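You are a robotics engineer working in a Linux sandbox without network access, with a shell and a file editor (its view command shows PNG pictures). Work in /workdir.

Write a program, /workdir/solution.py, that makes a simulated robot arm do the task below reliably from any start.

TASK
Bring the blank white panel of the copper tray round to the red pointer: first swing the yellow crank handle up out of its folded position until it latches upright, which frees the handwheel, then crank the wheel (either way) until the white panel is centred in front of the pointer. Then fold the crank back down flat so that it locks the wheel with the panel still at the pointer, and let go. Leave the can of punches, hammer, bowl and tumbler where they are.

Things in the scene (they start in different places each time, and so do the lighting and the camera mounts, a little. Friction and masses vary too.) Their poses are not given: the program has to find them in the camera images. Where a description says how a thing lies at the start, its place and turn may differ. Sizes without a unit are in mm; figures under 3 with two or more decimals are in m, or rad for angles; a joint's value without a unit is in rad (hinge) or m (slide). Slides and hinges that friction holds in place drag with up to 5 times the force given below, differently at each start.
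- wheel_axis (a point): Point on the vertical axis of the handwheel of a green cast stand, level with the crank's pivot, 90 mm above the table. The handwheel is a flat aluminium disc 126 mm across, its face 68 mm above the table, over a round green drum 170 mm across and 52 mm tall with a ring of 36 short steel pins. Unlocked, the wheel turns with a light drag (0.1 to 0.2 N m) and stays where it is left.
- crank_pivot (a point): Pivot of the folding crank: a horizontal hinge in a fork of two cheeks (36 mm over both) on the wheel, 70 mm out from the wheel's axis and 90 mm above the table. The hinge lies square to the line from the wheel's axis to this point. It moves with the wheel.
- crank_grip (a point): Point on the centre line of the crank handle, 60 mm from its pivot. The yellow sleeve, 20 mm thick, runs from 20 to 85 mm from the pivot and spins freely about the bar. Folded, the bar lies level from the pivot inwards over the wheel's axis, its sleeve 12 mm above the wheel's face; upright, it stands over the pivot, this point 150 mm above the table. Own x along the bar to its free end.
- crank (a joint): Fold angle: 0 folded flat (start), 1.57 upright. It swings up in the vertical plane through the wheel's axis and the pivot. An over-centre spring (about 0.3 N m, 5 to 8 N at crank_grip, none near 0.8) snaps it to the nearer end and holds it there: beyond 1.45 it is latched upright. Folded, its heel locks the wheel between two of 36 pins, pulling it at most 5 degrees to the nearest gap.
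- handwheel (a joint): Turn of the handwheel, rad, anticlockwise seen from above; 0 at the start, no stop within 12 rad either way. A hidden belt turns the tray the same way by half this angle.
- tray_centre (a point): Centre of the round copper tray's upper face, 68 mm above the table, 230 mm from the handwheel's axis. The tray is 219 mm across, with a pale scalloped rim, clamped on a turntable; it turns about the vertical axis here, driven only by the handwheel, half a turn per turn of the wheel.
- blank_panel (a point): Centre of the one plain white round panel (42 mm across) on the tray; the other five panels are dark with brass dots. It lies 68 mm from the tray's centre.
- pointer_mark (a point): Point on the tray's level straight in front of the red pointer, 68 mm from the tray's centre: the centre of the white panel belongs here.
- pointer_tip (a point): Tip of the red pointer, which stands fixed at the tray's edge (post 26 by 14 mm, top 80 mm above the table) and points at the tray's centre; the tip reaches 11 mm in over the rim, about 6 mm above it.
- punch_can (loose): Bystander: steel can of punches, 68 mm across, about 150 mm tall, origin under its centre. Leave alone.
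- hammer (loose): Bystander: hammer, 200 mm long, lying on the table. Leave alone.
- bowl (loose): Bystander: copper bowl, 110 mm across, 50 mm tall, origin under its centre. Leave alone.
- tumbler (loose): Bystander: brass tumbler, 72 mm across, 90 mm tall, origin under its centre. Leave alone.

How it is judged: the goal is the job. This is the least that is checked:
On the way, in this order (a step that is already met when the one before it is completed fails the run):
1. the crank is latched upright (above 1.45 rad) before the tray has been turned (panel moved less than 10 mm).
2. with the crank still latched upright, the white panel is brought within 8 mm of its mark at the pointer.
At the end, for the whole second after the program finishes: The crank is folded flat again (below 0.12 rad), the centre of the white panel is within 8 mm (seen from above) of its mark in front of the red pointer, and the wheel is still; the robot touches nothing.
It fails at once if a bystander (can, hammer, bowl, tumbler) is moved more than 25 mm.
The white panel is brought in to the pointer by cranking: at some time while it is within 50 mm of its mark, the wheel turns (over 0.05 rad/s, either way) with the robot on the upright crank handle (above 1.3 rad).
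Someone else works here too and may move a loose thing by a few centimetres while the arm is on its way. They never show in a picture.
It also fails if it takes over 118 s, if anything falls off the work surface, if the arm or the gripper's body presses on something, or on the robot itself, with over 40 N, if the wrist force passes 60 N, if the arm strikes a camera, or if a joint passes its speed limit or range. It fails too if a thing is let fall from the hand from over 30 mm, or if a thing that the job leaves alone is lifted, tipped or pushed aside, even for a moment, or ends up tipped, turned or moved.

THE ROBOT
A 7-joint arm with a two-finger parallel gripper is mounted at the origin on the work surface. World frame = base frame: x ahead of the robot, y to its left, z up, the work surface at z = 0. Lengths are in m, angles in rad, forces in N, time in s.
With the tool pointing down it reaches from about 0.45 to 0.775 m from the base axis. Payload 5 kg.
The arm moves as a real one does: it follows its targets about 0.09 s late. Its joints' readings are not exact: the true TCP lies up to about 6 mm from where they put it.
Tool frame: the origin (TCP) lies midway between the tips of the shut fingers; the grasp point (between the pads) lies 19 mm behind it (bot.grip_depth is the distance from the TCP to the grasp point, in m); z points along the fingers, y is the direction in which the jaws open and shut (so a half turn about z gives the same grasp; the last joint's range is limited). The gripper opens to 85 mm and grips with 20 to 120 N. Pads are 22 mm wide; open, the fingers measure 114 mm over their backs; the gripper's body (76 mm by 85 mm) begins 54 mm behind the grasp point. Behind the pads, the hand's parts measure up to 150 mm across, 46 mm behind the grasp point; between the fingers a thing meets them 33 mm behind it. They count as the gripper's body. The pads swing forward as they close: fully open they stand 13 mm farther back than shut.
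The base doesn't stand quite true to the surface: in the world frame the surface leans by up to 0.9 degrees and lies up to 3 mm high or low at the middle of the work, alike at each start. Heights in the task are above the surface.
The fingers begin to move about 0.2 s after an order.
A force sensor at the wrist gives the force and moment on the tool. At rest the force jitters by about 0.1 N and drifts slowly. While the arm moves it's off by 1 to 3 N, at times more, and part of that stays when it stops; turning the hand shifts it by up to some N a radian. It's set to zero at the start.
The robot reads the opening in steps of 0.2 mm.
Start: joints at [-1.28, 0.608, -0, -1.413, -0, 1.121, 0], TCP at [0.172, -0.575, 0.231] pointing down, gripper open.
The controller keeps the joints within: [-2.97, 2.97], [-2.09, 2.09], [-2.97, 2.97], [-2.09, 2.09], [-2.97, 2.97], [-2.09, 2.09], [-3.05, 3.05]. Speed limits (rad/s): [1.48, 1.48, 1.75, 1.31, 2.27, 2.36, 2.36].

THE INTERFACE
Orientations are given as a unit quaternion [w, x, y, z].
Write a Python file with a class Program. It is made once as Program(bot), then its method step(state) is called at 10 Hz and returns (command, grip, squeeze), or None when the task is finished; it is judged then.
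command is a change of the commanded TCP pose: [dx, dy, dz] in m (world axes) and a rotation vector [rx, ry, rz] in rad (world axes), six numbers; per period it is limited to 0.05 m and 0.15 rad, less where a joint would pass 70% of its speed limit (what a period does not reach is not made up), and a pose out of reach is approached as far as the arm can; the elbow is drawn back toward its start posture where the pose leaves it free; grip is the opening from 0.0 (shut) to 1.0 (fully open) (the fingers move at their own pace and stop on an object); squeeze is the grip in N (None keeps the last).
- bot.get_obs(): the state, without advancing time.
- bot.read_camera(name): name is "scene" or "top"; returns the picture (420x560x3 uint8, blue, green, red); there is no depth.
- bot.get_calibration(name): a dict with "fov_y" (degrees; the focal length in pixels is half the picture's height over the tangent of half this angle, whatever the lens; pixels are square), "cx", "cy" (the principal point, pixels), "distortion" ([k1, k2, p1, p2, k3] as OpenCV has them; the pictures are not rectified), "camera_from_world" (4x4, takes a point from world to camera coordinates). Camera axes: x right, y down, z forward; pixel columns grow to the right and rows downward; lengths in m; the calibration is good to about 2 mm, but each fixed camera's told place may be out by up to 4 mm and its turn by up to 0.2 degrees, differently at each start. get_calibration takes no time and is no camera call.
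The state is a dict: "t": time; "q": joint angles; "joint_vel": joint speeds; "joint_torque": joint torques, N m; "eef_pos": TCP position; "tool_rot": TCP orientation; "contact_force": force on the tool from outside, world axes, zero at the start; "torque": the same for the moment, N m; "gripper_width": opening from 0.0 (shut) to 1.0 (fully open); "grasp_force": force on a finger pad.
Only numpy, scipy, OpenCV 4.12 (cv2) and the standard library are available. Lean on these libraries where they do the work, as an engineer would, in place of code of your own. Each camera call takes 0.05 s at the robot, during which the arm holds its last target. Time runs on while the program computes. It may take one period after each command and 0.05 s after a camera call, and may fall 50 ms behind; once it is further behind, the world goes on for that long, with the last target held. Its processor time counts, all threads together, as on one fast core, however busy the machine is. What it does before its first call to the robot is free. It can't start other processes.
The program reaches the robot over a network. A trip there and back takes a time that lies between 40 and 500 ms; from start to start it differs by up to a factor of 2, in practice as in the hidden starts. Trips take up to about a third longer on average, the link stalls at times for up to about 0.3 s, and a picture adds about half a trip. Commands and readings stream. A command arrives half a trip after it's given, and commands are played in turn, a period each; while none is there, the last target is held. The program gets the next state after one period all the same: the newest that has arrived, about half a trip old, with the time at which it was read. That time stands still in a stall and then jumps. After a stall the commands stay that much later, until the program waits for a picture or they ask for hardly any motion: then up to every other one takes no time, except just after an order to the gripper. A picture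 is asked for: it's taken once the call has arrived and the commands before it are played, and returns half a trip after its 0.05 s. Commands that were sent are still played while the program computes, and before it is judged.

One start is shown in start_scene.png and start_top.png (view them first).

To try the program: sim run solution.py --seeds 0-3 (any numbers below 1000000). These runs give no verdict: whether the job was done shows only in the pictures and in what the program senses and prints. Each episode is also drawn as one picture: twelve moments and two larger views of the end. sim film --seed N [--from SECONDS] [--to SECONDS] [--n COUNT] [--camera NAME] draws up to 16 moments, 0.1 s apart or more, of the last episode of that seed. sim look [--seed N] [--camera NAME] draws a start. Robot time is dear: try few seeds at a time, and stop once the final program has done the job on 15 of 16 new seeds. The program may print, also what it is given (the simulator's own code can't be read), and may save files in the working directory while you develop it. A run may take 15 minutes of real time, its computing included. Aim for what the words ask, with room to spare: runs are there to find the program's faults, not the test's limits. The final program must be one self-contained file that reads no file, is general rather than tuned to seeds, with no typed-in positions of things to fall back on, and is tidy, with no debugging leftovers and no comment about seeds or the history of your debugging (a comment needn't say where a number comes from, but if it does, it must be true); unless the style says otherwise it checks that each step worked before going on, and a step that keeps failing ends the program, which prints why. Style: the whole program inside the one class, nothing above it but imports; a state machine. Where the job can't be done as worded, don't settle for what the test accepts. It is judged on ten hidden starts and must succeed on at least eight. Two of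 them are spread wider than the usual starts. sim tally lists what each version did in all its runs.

View /workdir/start_scene.png

View /workdir/start_top.png

```bash
cd /workdir; ls -la; sim --help; sim run --help; sim look --help; sim film --help; nproc; python3 -V
```

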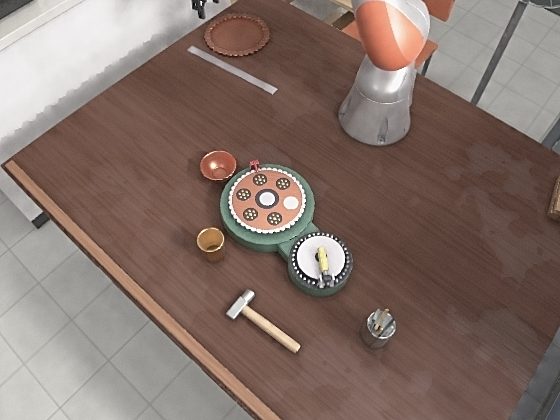

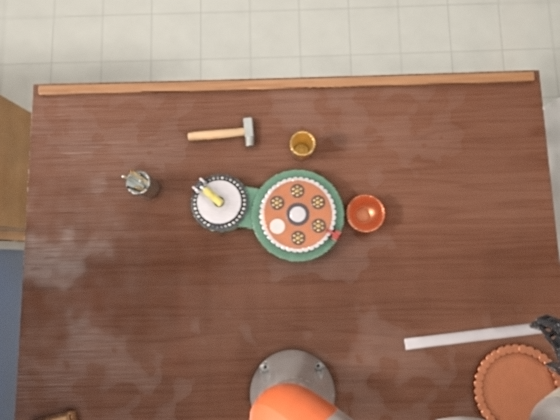

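```text
total 616
drwxr-xr-x  3 agent agent   4096 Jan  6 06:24 .
drwxr-xr-x 23 root  root    4096 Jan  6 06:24 ..
drwxr-xr-x  2 agent agent   4096 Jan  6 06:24 pics
-rw-r--r--  1 agent agent 335308 Jan  1  1970 start_scene.png
-rw-r--r--  1 agent agent 279978 Jan  1  1970 start_top.png
usage: sim [-h] {run,look,film,tally} ...

positional arguments:
  {run,look,film,tally}

options:
  -h, --help            show this help message and exit
usage: sim run [-h] [--seeds SEEDS] [--film] program

positional arguments:
  program

options:
  -h, --help     show this help message and exit
  --seeds SEEDS
  --film
usage: sim look [-h] [--seed SEED] [--camera CAMERA]

options:
  -h, --help       show this help message and exit
  --seed SEED
  --camera CAMERA
usage: sim film [-h] [--seed SEED] [--from START] [--to STOP] [--n N]
                [--camera CAMERA]

options:
  -h, --help       show this help message and exit
  --seed SEED
  --from START
  --to STOP
  --n N
  --camera CAMERA
4
Python 3.13.15
```

```bash
cd /workdir; for s in 0 1 2; do sim look --seed $s --camera top; sim look --seed $s --camera scene; done; ls -la pics; sim tally
```

```bash
cd /workdir; python3 -c "
import cv2,numpy as np
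a=cv2.imread('start_top.png')[150:280,175:365];b=cv2.imread('start_scene.png')[150:305,190:380]
cv2.imwrite('/tmp/z.png',np.vstack([cv2.resize(x,None,fx=6,fy=6,interpolation=cv2.INTER_CUBIC) for x in (a,b)]))"
```

View /tmp/z.png

```text
picture: /workdir/pics/look_1.png
picture: /workdir/pics/look_2.png
picture: /workdir/pics/look_3.png
picture: /workdir/pics/look_4.png
picture: /workdir/pics/look_5.png
picture: /workdir/pics/look_6.png
total 1820
drwxr-xr-x 2 agent agent   4096 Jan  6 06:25 .
drwxr-xr-x 3 agent agent   4096 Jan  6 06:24 ..
-rw-r--r-- 1 agent agent 280358 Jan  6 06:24 look_1.png
-rw-r--r-- 1 agent agent 331749 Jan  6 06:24 look_2.png
-rw-r--r-- 1 agent agent 280460 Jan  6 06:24 look_3.png
-rw-r--r-- 1 agent agent 337567 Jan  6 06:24 look_4.png
-rw-r--r-- 1 agent agent 276572 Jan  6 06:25 look_5.png
-rw-r--r-- 1 agent agent 337732 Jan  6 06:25 look_6.png
no runs yet
```

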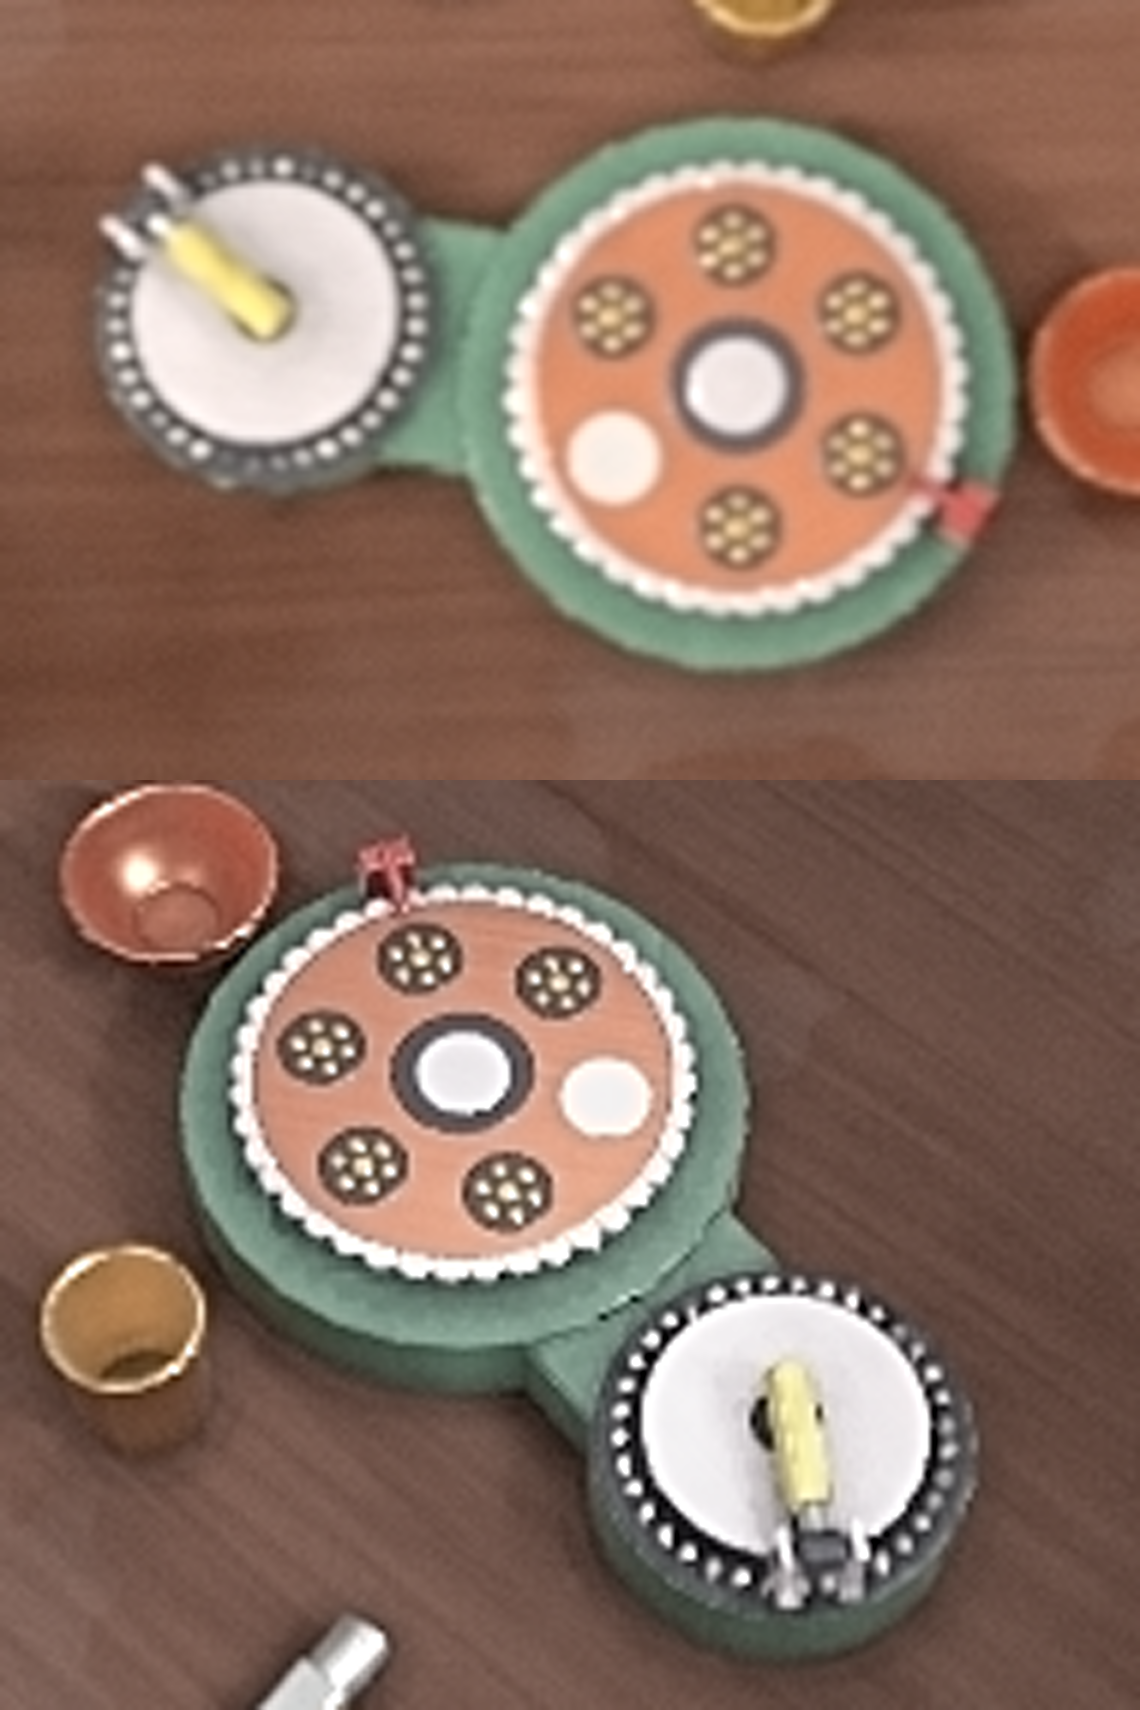

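```bash
cd /workdir; for s in 3 4 5 6 7 8; do sim look --seed $s --camera top; sim look --seed $s --camera scene; done >/dev/null; python3 -c "
import cv2,numpy as np
im=[cv2.imread(f'pics/look_{i}.png') for i in range(1,19)]
print(im[0].shape)
for k,n in ((0,'t'),(1,'s')):
  l=im[k::2]
  cv2.imwrite(f'/tmp/{n}.png',np.vstack([np.hstack(l[i:i+3]) for i in (0,3,6)]))"
```

View /tmp/t.png

View /tmp/s.png

```text
(420, 560, 3)
```

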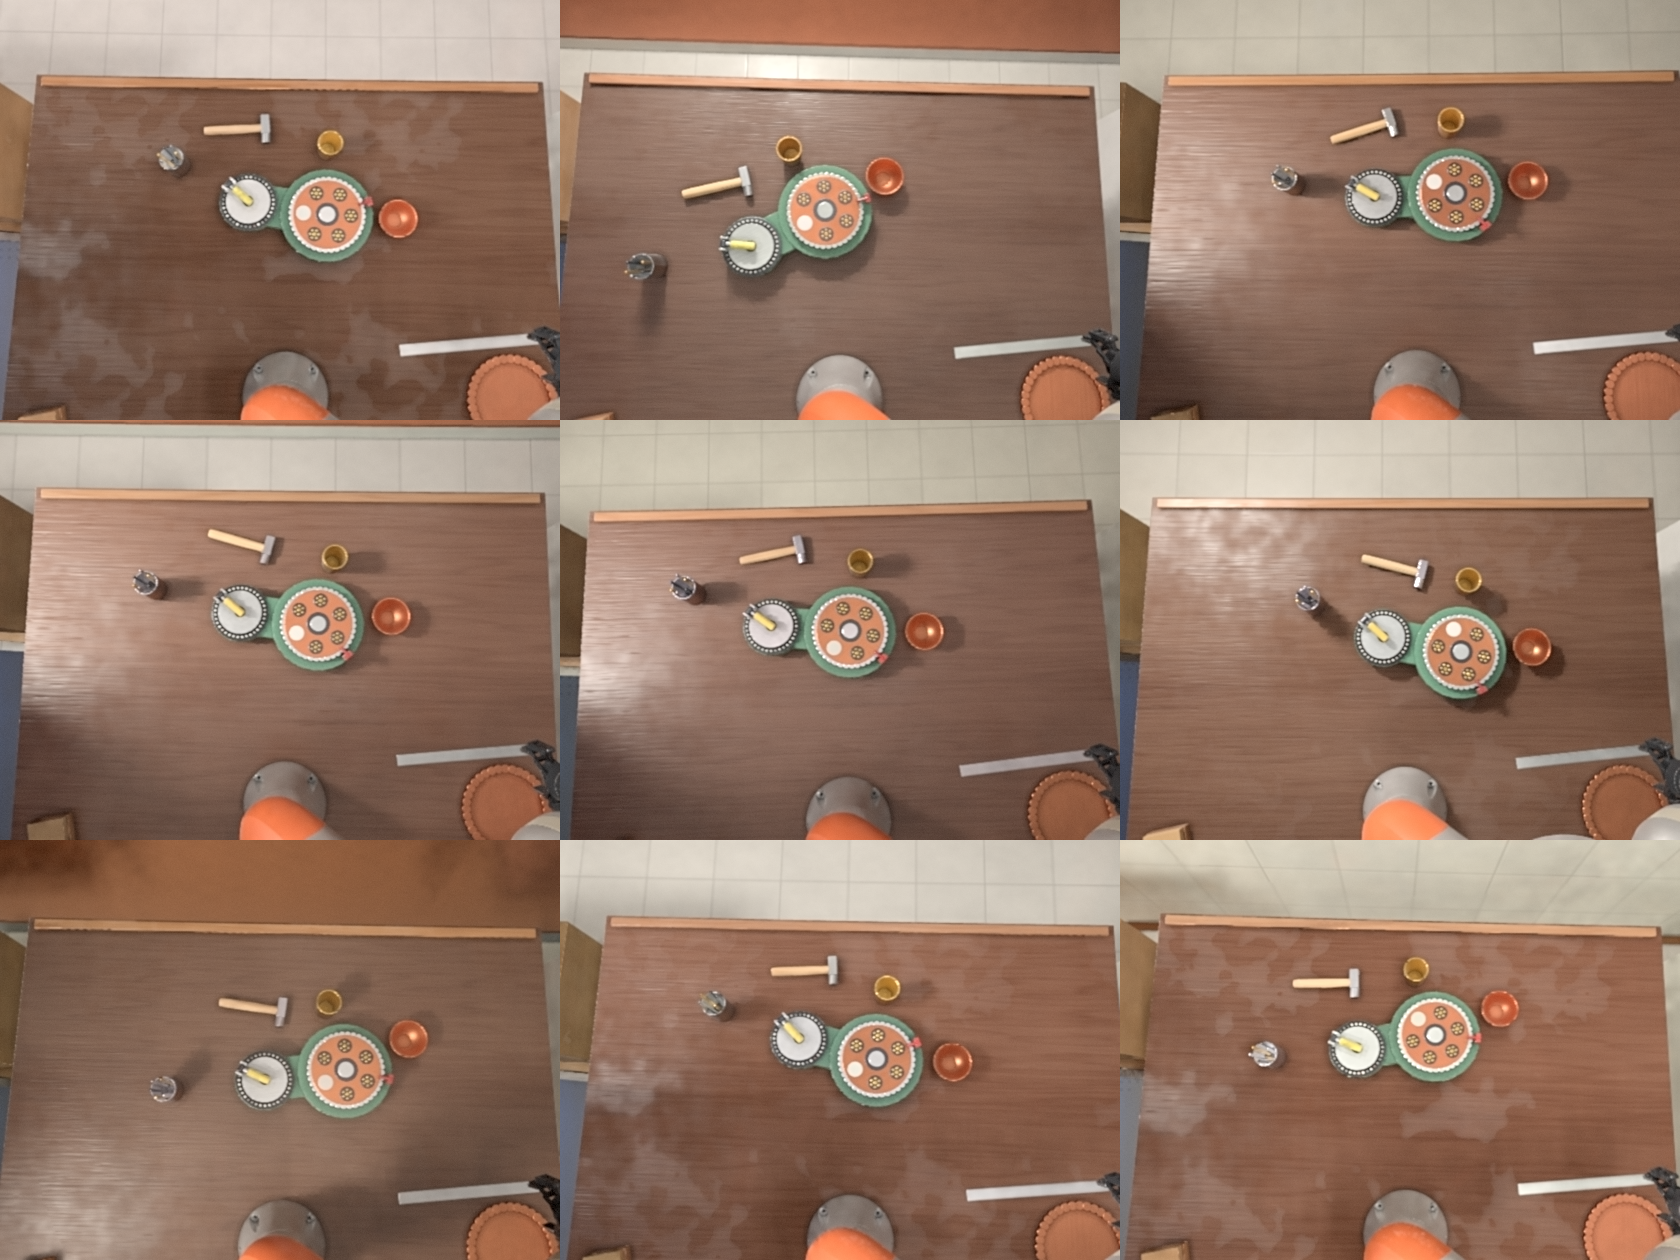

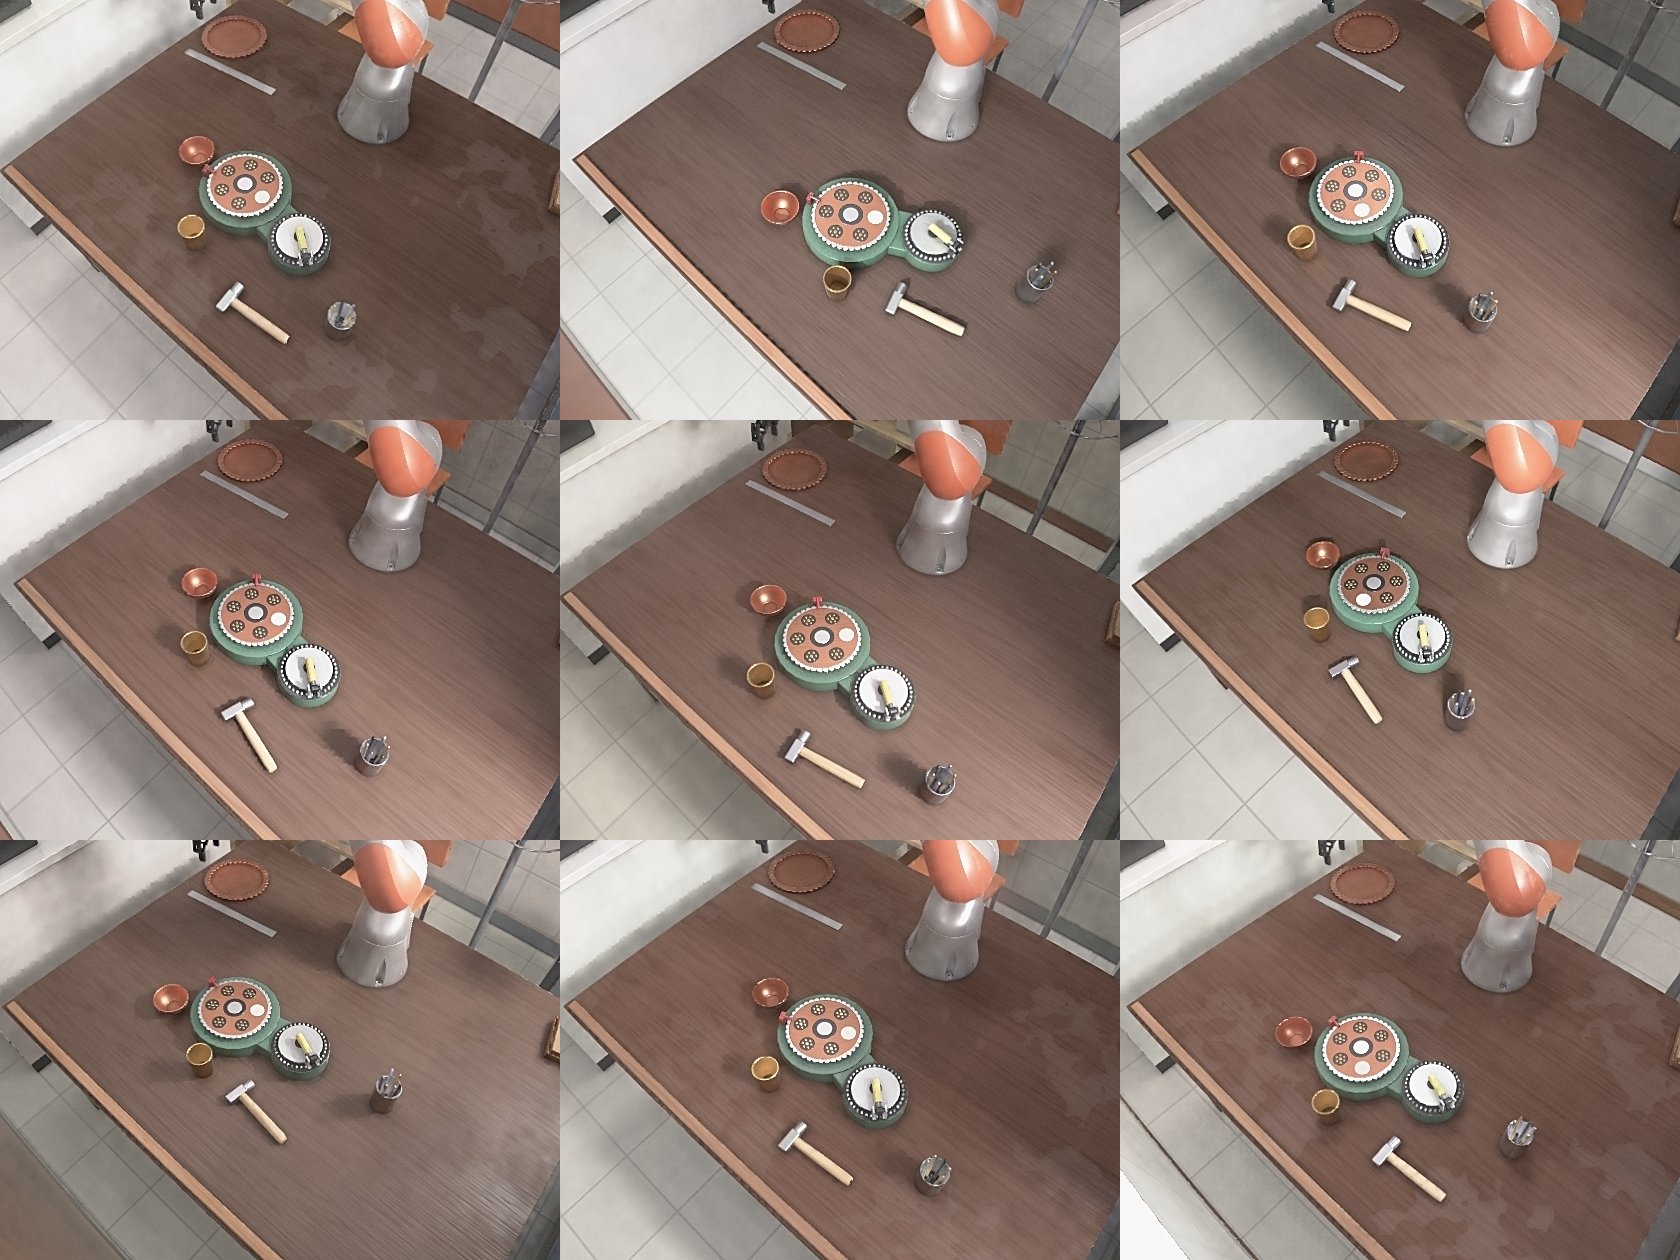

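```bash
cd /workdir; mkdir -p dev/data; cat > dev/capture.py <<'E'
import pickle, time, numpy as np
class Program:
    def __init__(s,bot): s.bot=bot
    def step(s,st):
        d={}
        for n in ('top','scene'):
            d[n]=([s.bot.read_camera(n) for _ in range(2)], s.bot.get_calibration(n))
        pickle.dump(d,open('/workdir/dev/data/%d.pkl'%(time.time()*1000),'wb'))
        print(st['t'], s.bot.get_obs()['t'])
        return None
E
time sim run dev/capture.py --seeds 0-11; ls dev/data; python3 -c "
import pickle,glob,numpy as np
np.set_printoptions(precision=3,suppress=True)
for f in sorted(glob.glob('dev/data/*.pkl'))[:3]:
  d=pickle.load(open(f,'rb'))
  for n in d:
    c=d[n][1];print(n,c, np.linalg.inv(c['camera_from_world'])[:3,3], (d[n][0][0].astype(float)-d[n][0][1]).std())
"
```

```text
seed 0: ran (3.05 s)
  peaks (forces smoothed over 0.04 s; joint_speed as a share of its limit): {'wrist_N': 0.03, 'joint_speed': 0.0}
  printed:
    0.0 1.6167
seed 1: ran (3.36 s)
  peaks (forces smoothed over 0.04 s; joint_speed as a share of its limit): {'wrist_N': 0.03, 'joint_speed': 0.0}
  printed:
    0.0 1.8583
seed 2: ran (2.85 s)
  peaks (forces smoothed over 0.04 s; joint_speed as a share of its limit): {'wrist_N': 0.03, 'joint_speed': 0.0}
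  printed:
    0.0 1.4417
seed 3: ran (3.12 s)
  peaks (forces smoothed over 0.04 s; joint_speed as a share of its limit): {'wrist_N': 0.03, 'joint_speed': 0.0}
  printed:
    0.0 1.6833
seed 4: ran (3.04 s)
  peaks (forces smoothed over 0.04 s; joint_speed as a share of its limit): {'wrist_N': 0.03, 'joint_speed': 0.0}
  printed:
    0.0 1.6333
seed 5: ran (2.93 s)
  peaks (forces smoothed over 0.04 s; joint_speed as a share of its limit): {'wrist_N': 0.03, 'joint_speed': 0.0}
  printed:
    0.0 1.5083
seed 6: ran (2.82 s)
  peaks (forces smoothed over 0.04 s; joint_speed as a share of its limit): {'wrist_N': 0.03, 'joint_speed': 0.0}
  printed:
    0.0 1.4083
seed 7: ran (2.95 s)
  peaks (forces smoothed over 0.04 s; joint_speed as a share of its limit): {'wrist_N': 0.03, 'joint_speed': 0.0}
  printed:
    0.0 1.5
seed 8: ran (3.03 s)
  peaks (forces smoothed over 0.04 s; joint_speed as a share of its limit): {'wrist_N': 0.03, 'joint_speed': 0.0}
  printed:
    0.0 1.625
seed 9: ran (2.87 s)
  peaks (forces smoothed over 0.04 s; joint_speed as a share of its limit): {'wrist_N': 0.03, 'joint_speed': 0.0}
  printed:
    0.0 1.4583
seed 10: ran (3.72 s)
  peaks (forces smoothed over 0.04 s; joint_speed as a share of its limit): {'wrist_N': 0.03, 'joint_speed': 0.0}
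  printed:
    0.0 2.2333
seed 11: ran (3.78 s)
  peaks (forces smoothed over 0.04 s; joint_speed as a share of its limit): {'wrist_N': 0.03, 'joint_speed': 0.0}
  printed:
    0.0 2.3083
12 run
1799216794974.pkl
1799216795121.pkl
1799216795194.pkl
1799216795507.pkl
1799216800602.pkl
1799216801096.pkl
1799216801173.pkl
1799216801948.pkl
1799216806676.pkl
1799216807788.pkl
1799216808544.pkl
1799216809248.pkl
top {'fov_y': 54.57203161526651, 'cx': 278.86288742655705, 'cy': 208.4930572048649, 'distortion': array([0.012, 0.   , 0.   , 0.   , 0.   ]), 'camera_from_world': array([[ 0.002, -0.999, -0.036,  0.051],
       [-0.993,  0.002, -0.121,  0.525],
       [ 0.121,  0.036, -0.992,  1.152],
       [ 0.   ,  0.   ,  0.   ,  1.   ]])} [0.381 0.009 1.208] 2.0749583889111216
scene {'fov_y': 49.35796151763482, 'cx': 279.4895939752856, 'cy': 209.39927210482753, 'distortion': array([-0.095,  0.   ,  0.   ,  0.   ,  0.   ]), 'camera_from_world': array([[-0.683,  0.73 ,  0.018,  0.334],
       [ 0.621,  0.593, -0.512, -0.306],
       [-0.385, -0.338, -0.859,  1.524],
       [ 0.   ,  0.   ,  0.   ,  1.   ]])} [1.004 0.454 1.146] 2.5947406286693466
top {'fov_y': 54.57203161526651, 'cx': 278.86288742655705, 'cy': 208.4930572048649, 'distortion': array([0.012, 0.   , 0.   , 0.   , 0.   ]), 'camera_from_world': array([[ 0.015, -1.   , -0.012,  0.013],
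       [-0.996, -0.014, -0.084,  0.513],
       [ 0.084,  0.013, -0.996,  1.202],
       [ 0.   ,  0.   ,  0.   ,  1.   ]])} [0.411 0.005 1.241] 2.0181920129132713
scene {'fov_y': 49.35796151763482, 'cx': 279.4895939752856, 'cy': 209.39927210482753, 'distortion': array([-0.095,  0.   ,  0.   ,  0.   ,  0.   ]), 'camera_from_world': array([[-0.679,  0.734,  0.005,  0.355],
       [ 0.621,  0.578, -0.529, -0.29 ],
       [-0.391, -0.356, -0.849,  1.533],
       [ 0.   ,  0.   ,  0.   ,  1.   ]])} [1.021 0.453 1.146] 2.5317801261380155
top {'fov_y': 54.57203161526651, 'cx': 278.86288742655705, 'cy': 208.4930572048649, 'distortion': array([0.012, 0.   , 0.   , 0.   , 0.   ]), 'camera_from_world': array([[ 0.012, -1.   , -0.006,  0.018],
       [-0.992, -0.012, -0.124,  0.533],
       [ 0.124,  0.007, -0.992,  1.168],
       [ 0.   ,  0.   ,  0.   ,  1.   ]])} [0.383 0.016 1.225] 2.132987189563301
scene {'fov_y': 49.35796151763482, 'cx': 279.4895939752856, 'cy': 209.39927210482753, 'distortion': array([-0.095,  0.   ,  0.   ,  0.   ,  0.   ]), 'camera_from_world': array([[-0.639,  0.769,  0.013,  0.315],
       [ 0.653,  0.552, -0.518, -0.315],
       [-0.405, -0.323, -0.855,  1.539],
       [ 0.   ,  0.   ,  0.   ,  1.   ]])} [1.031 0.429 1.149] 2.6566678454198205

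real	0m19.999s
user	0m0.035s
sys	0m0.008s
```

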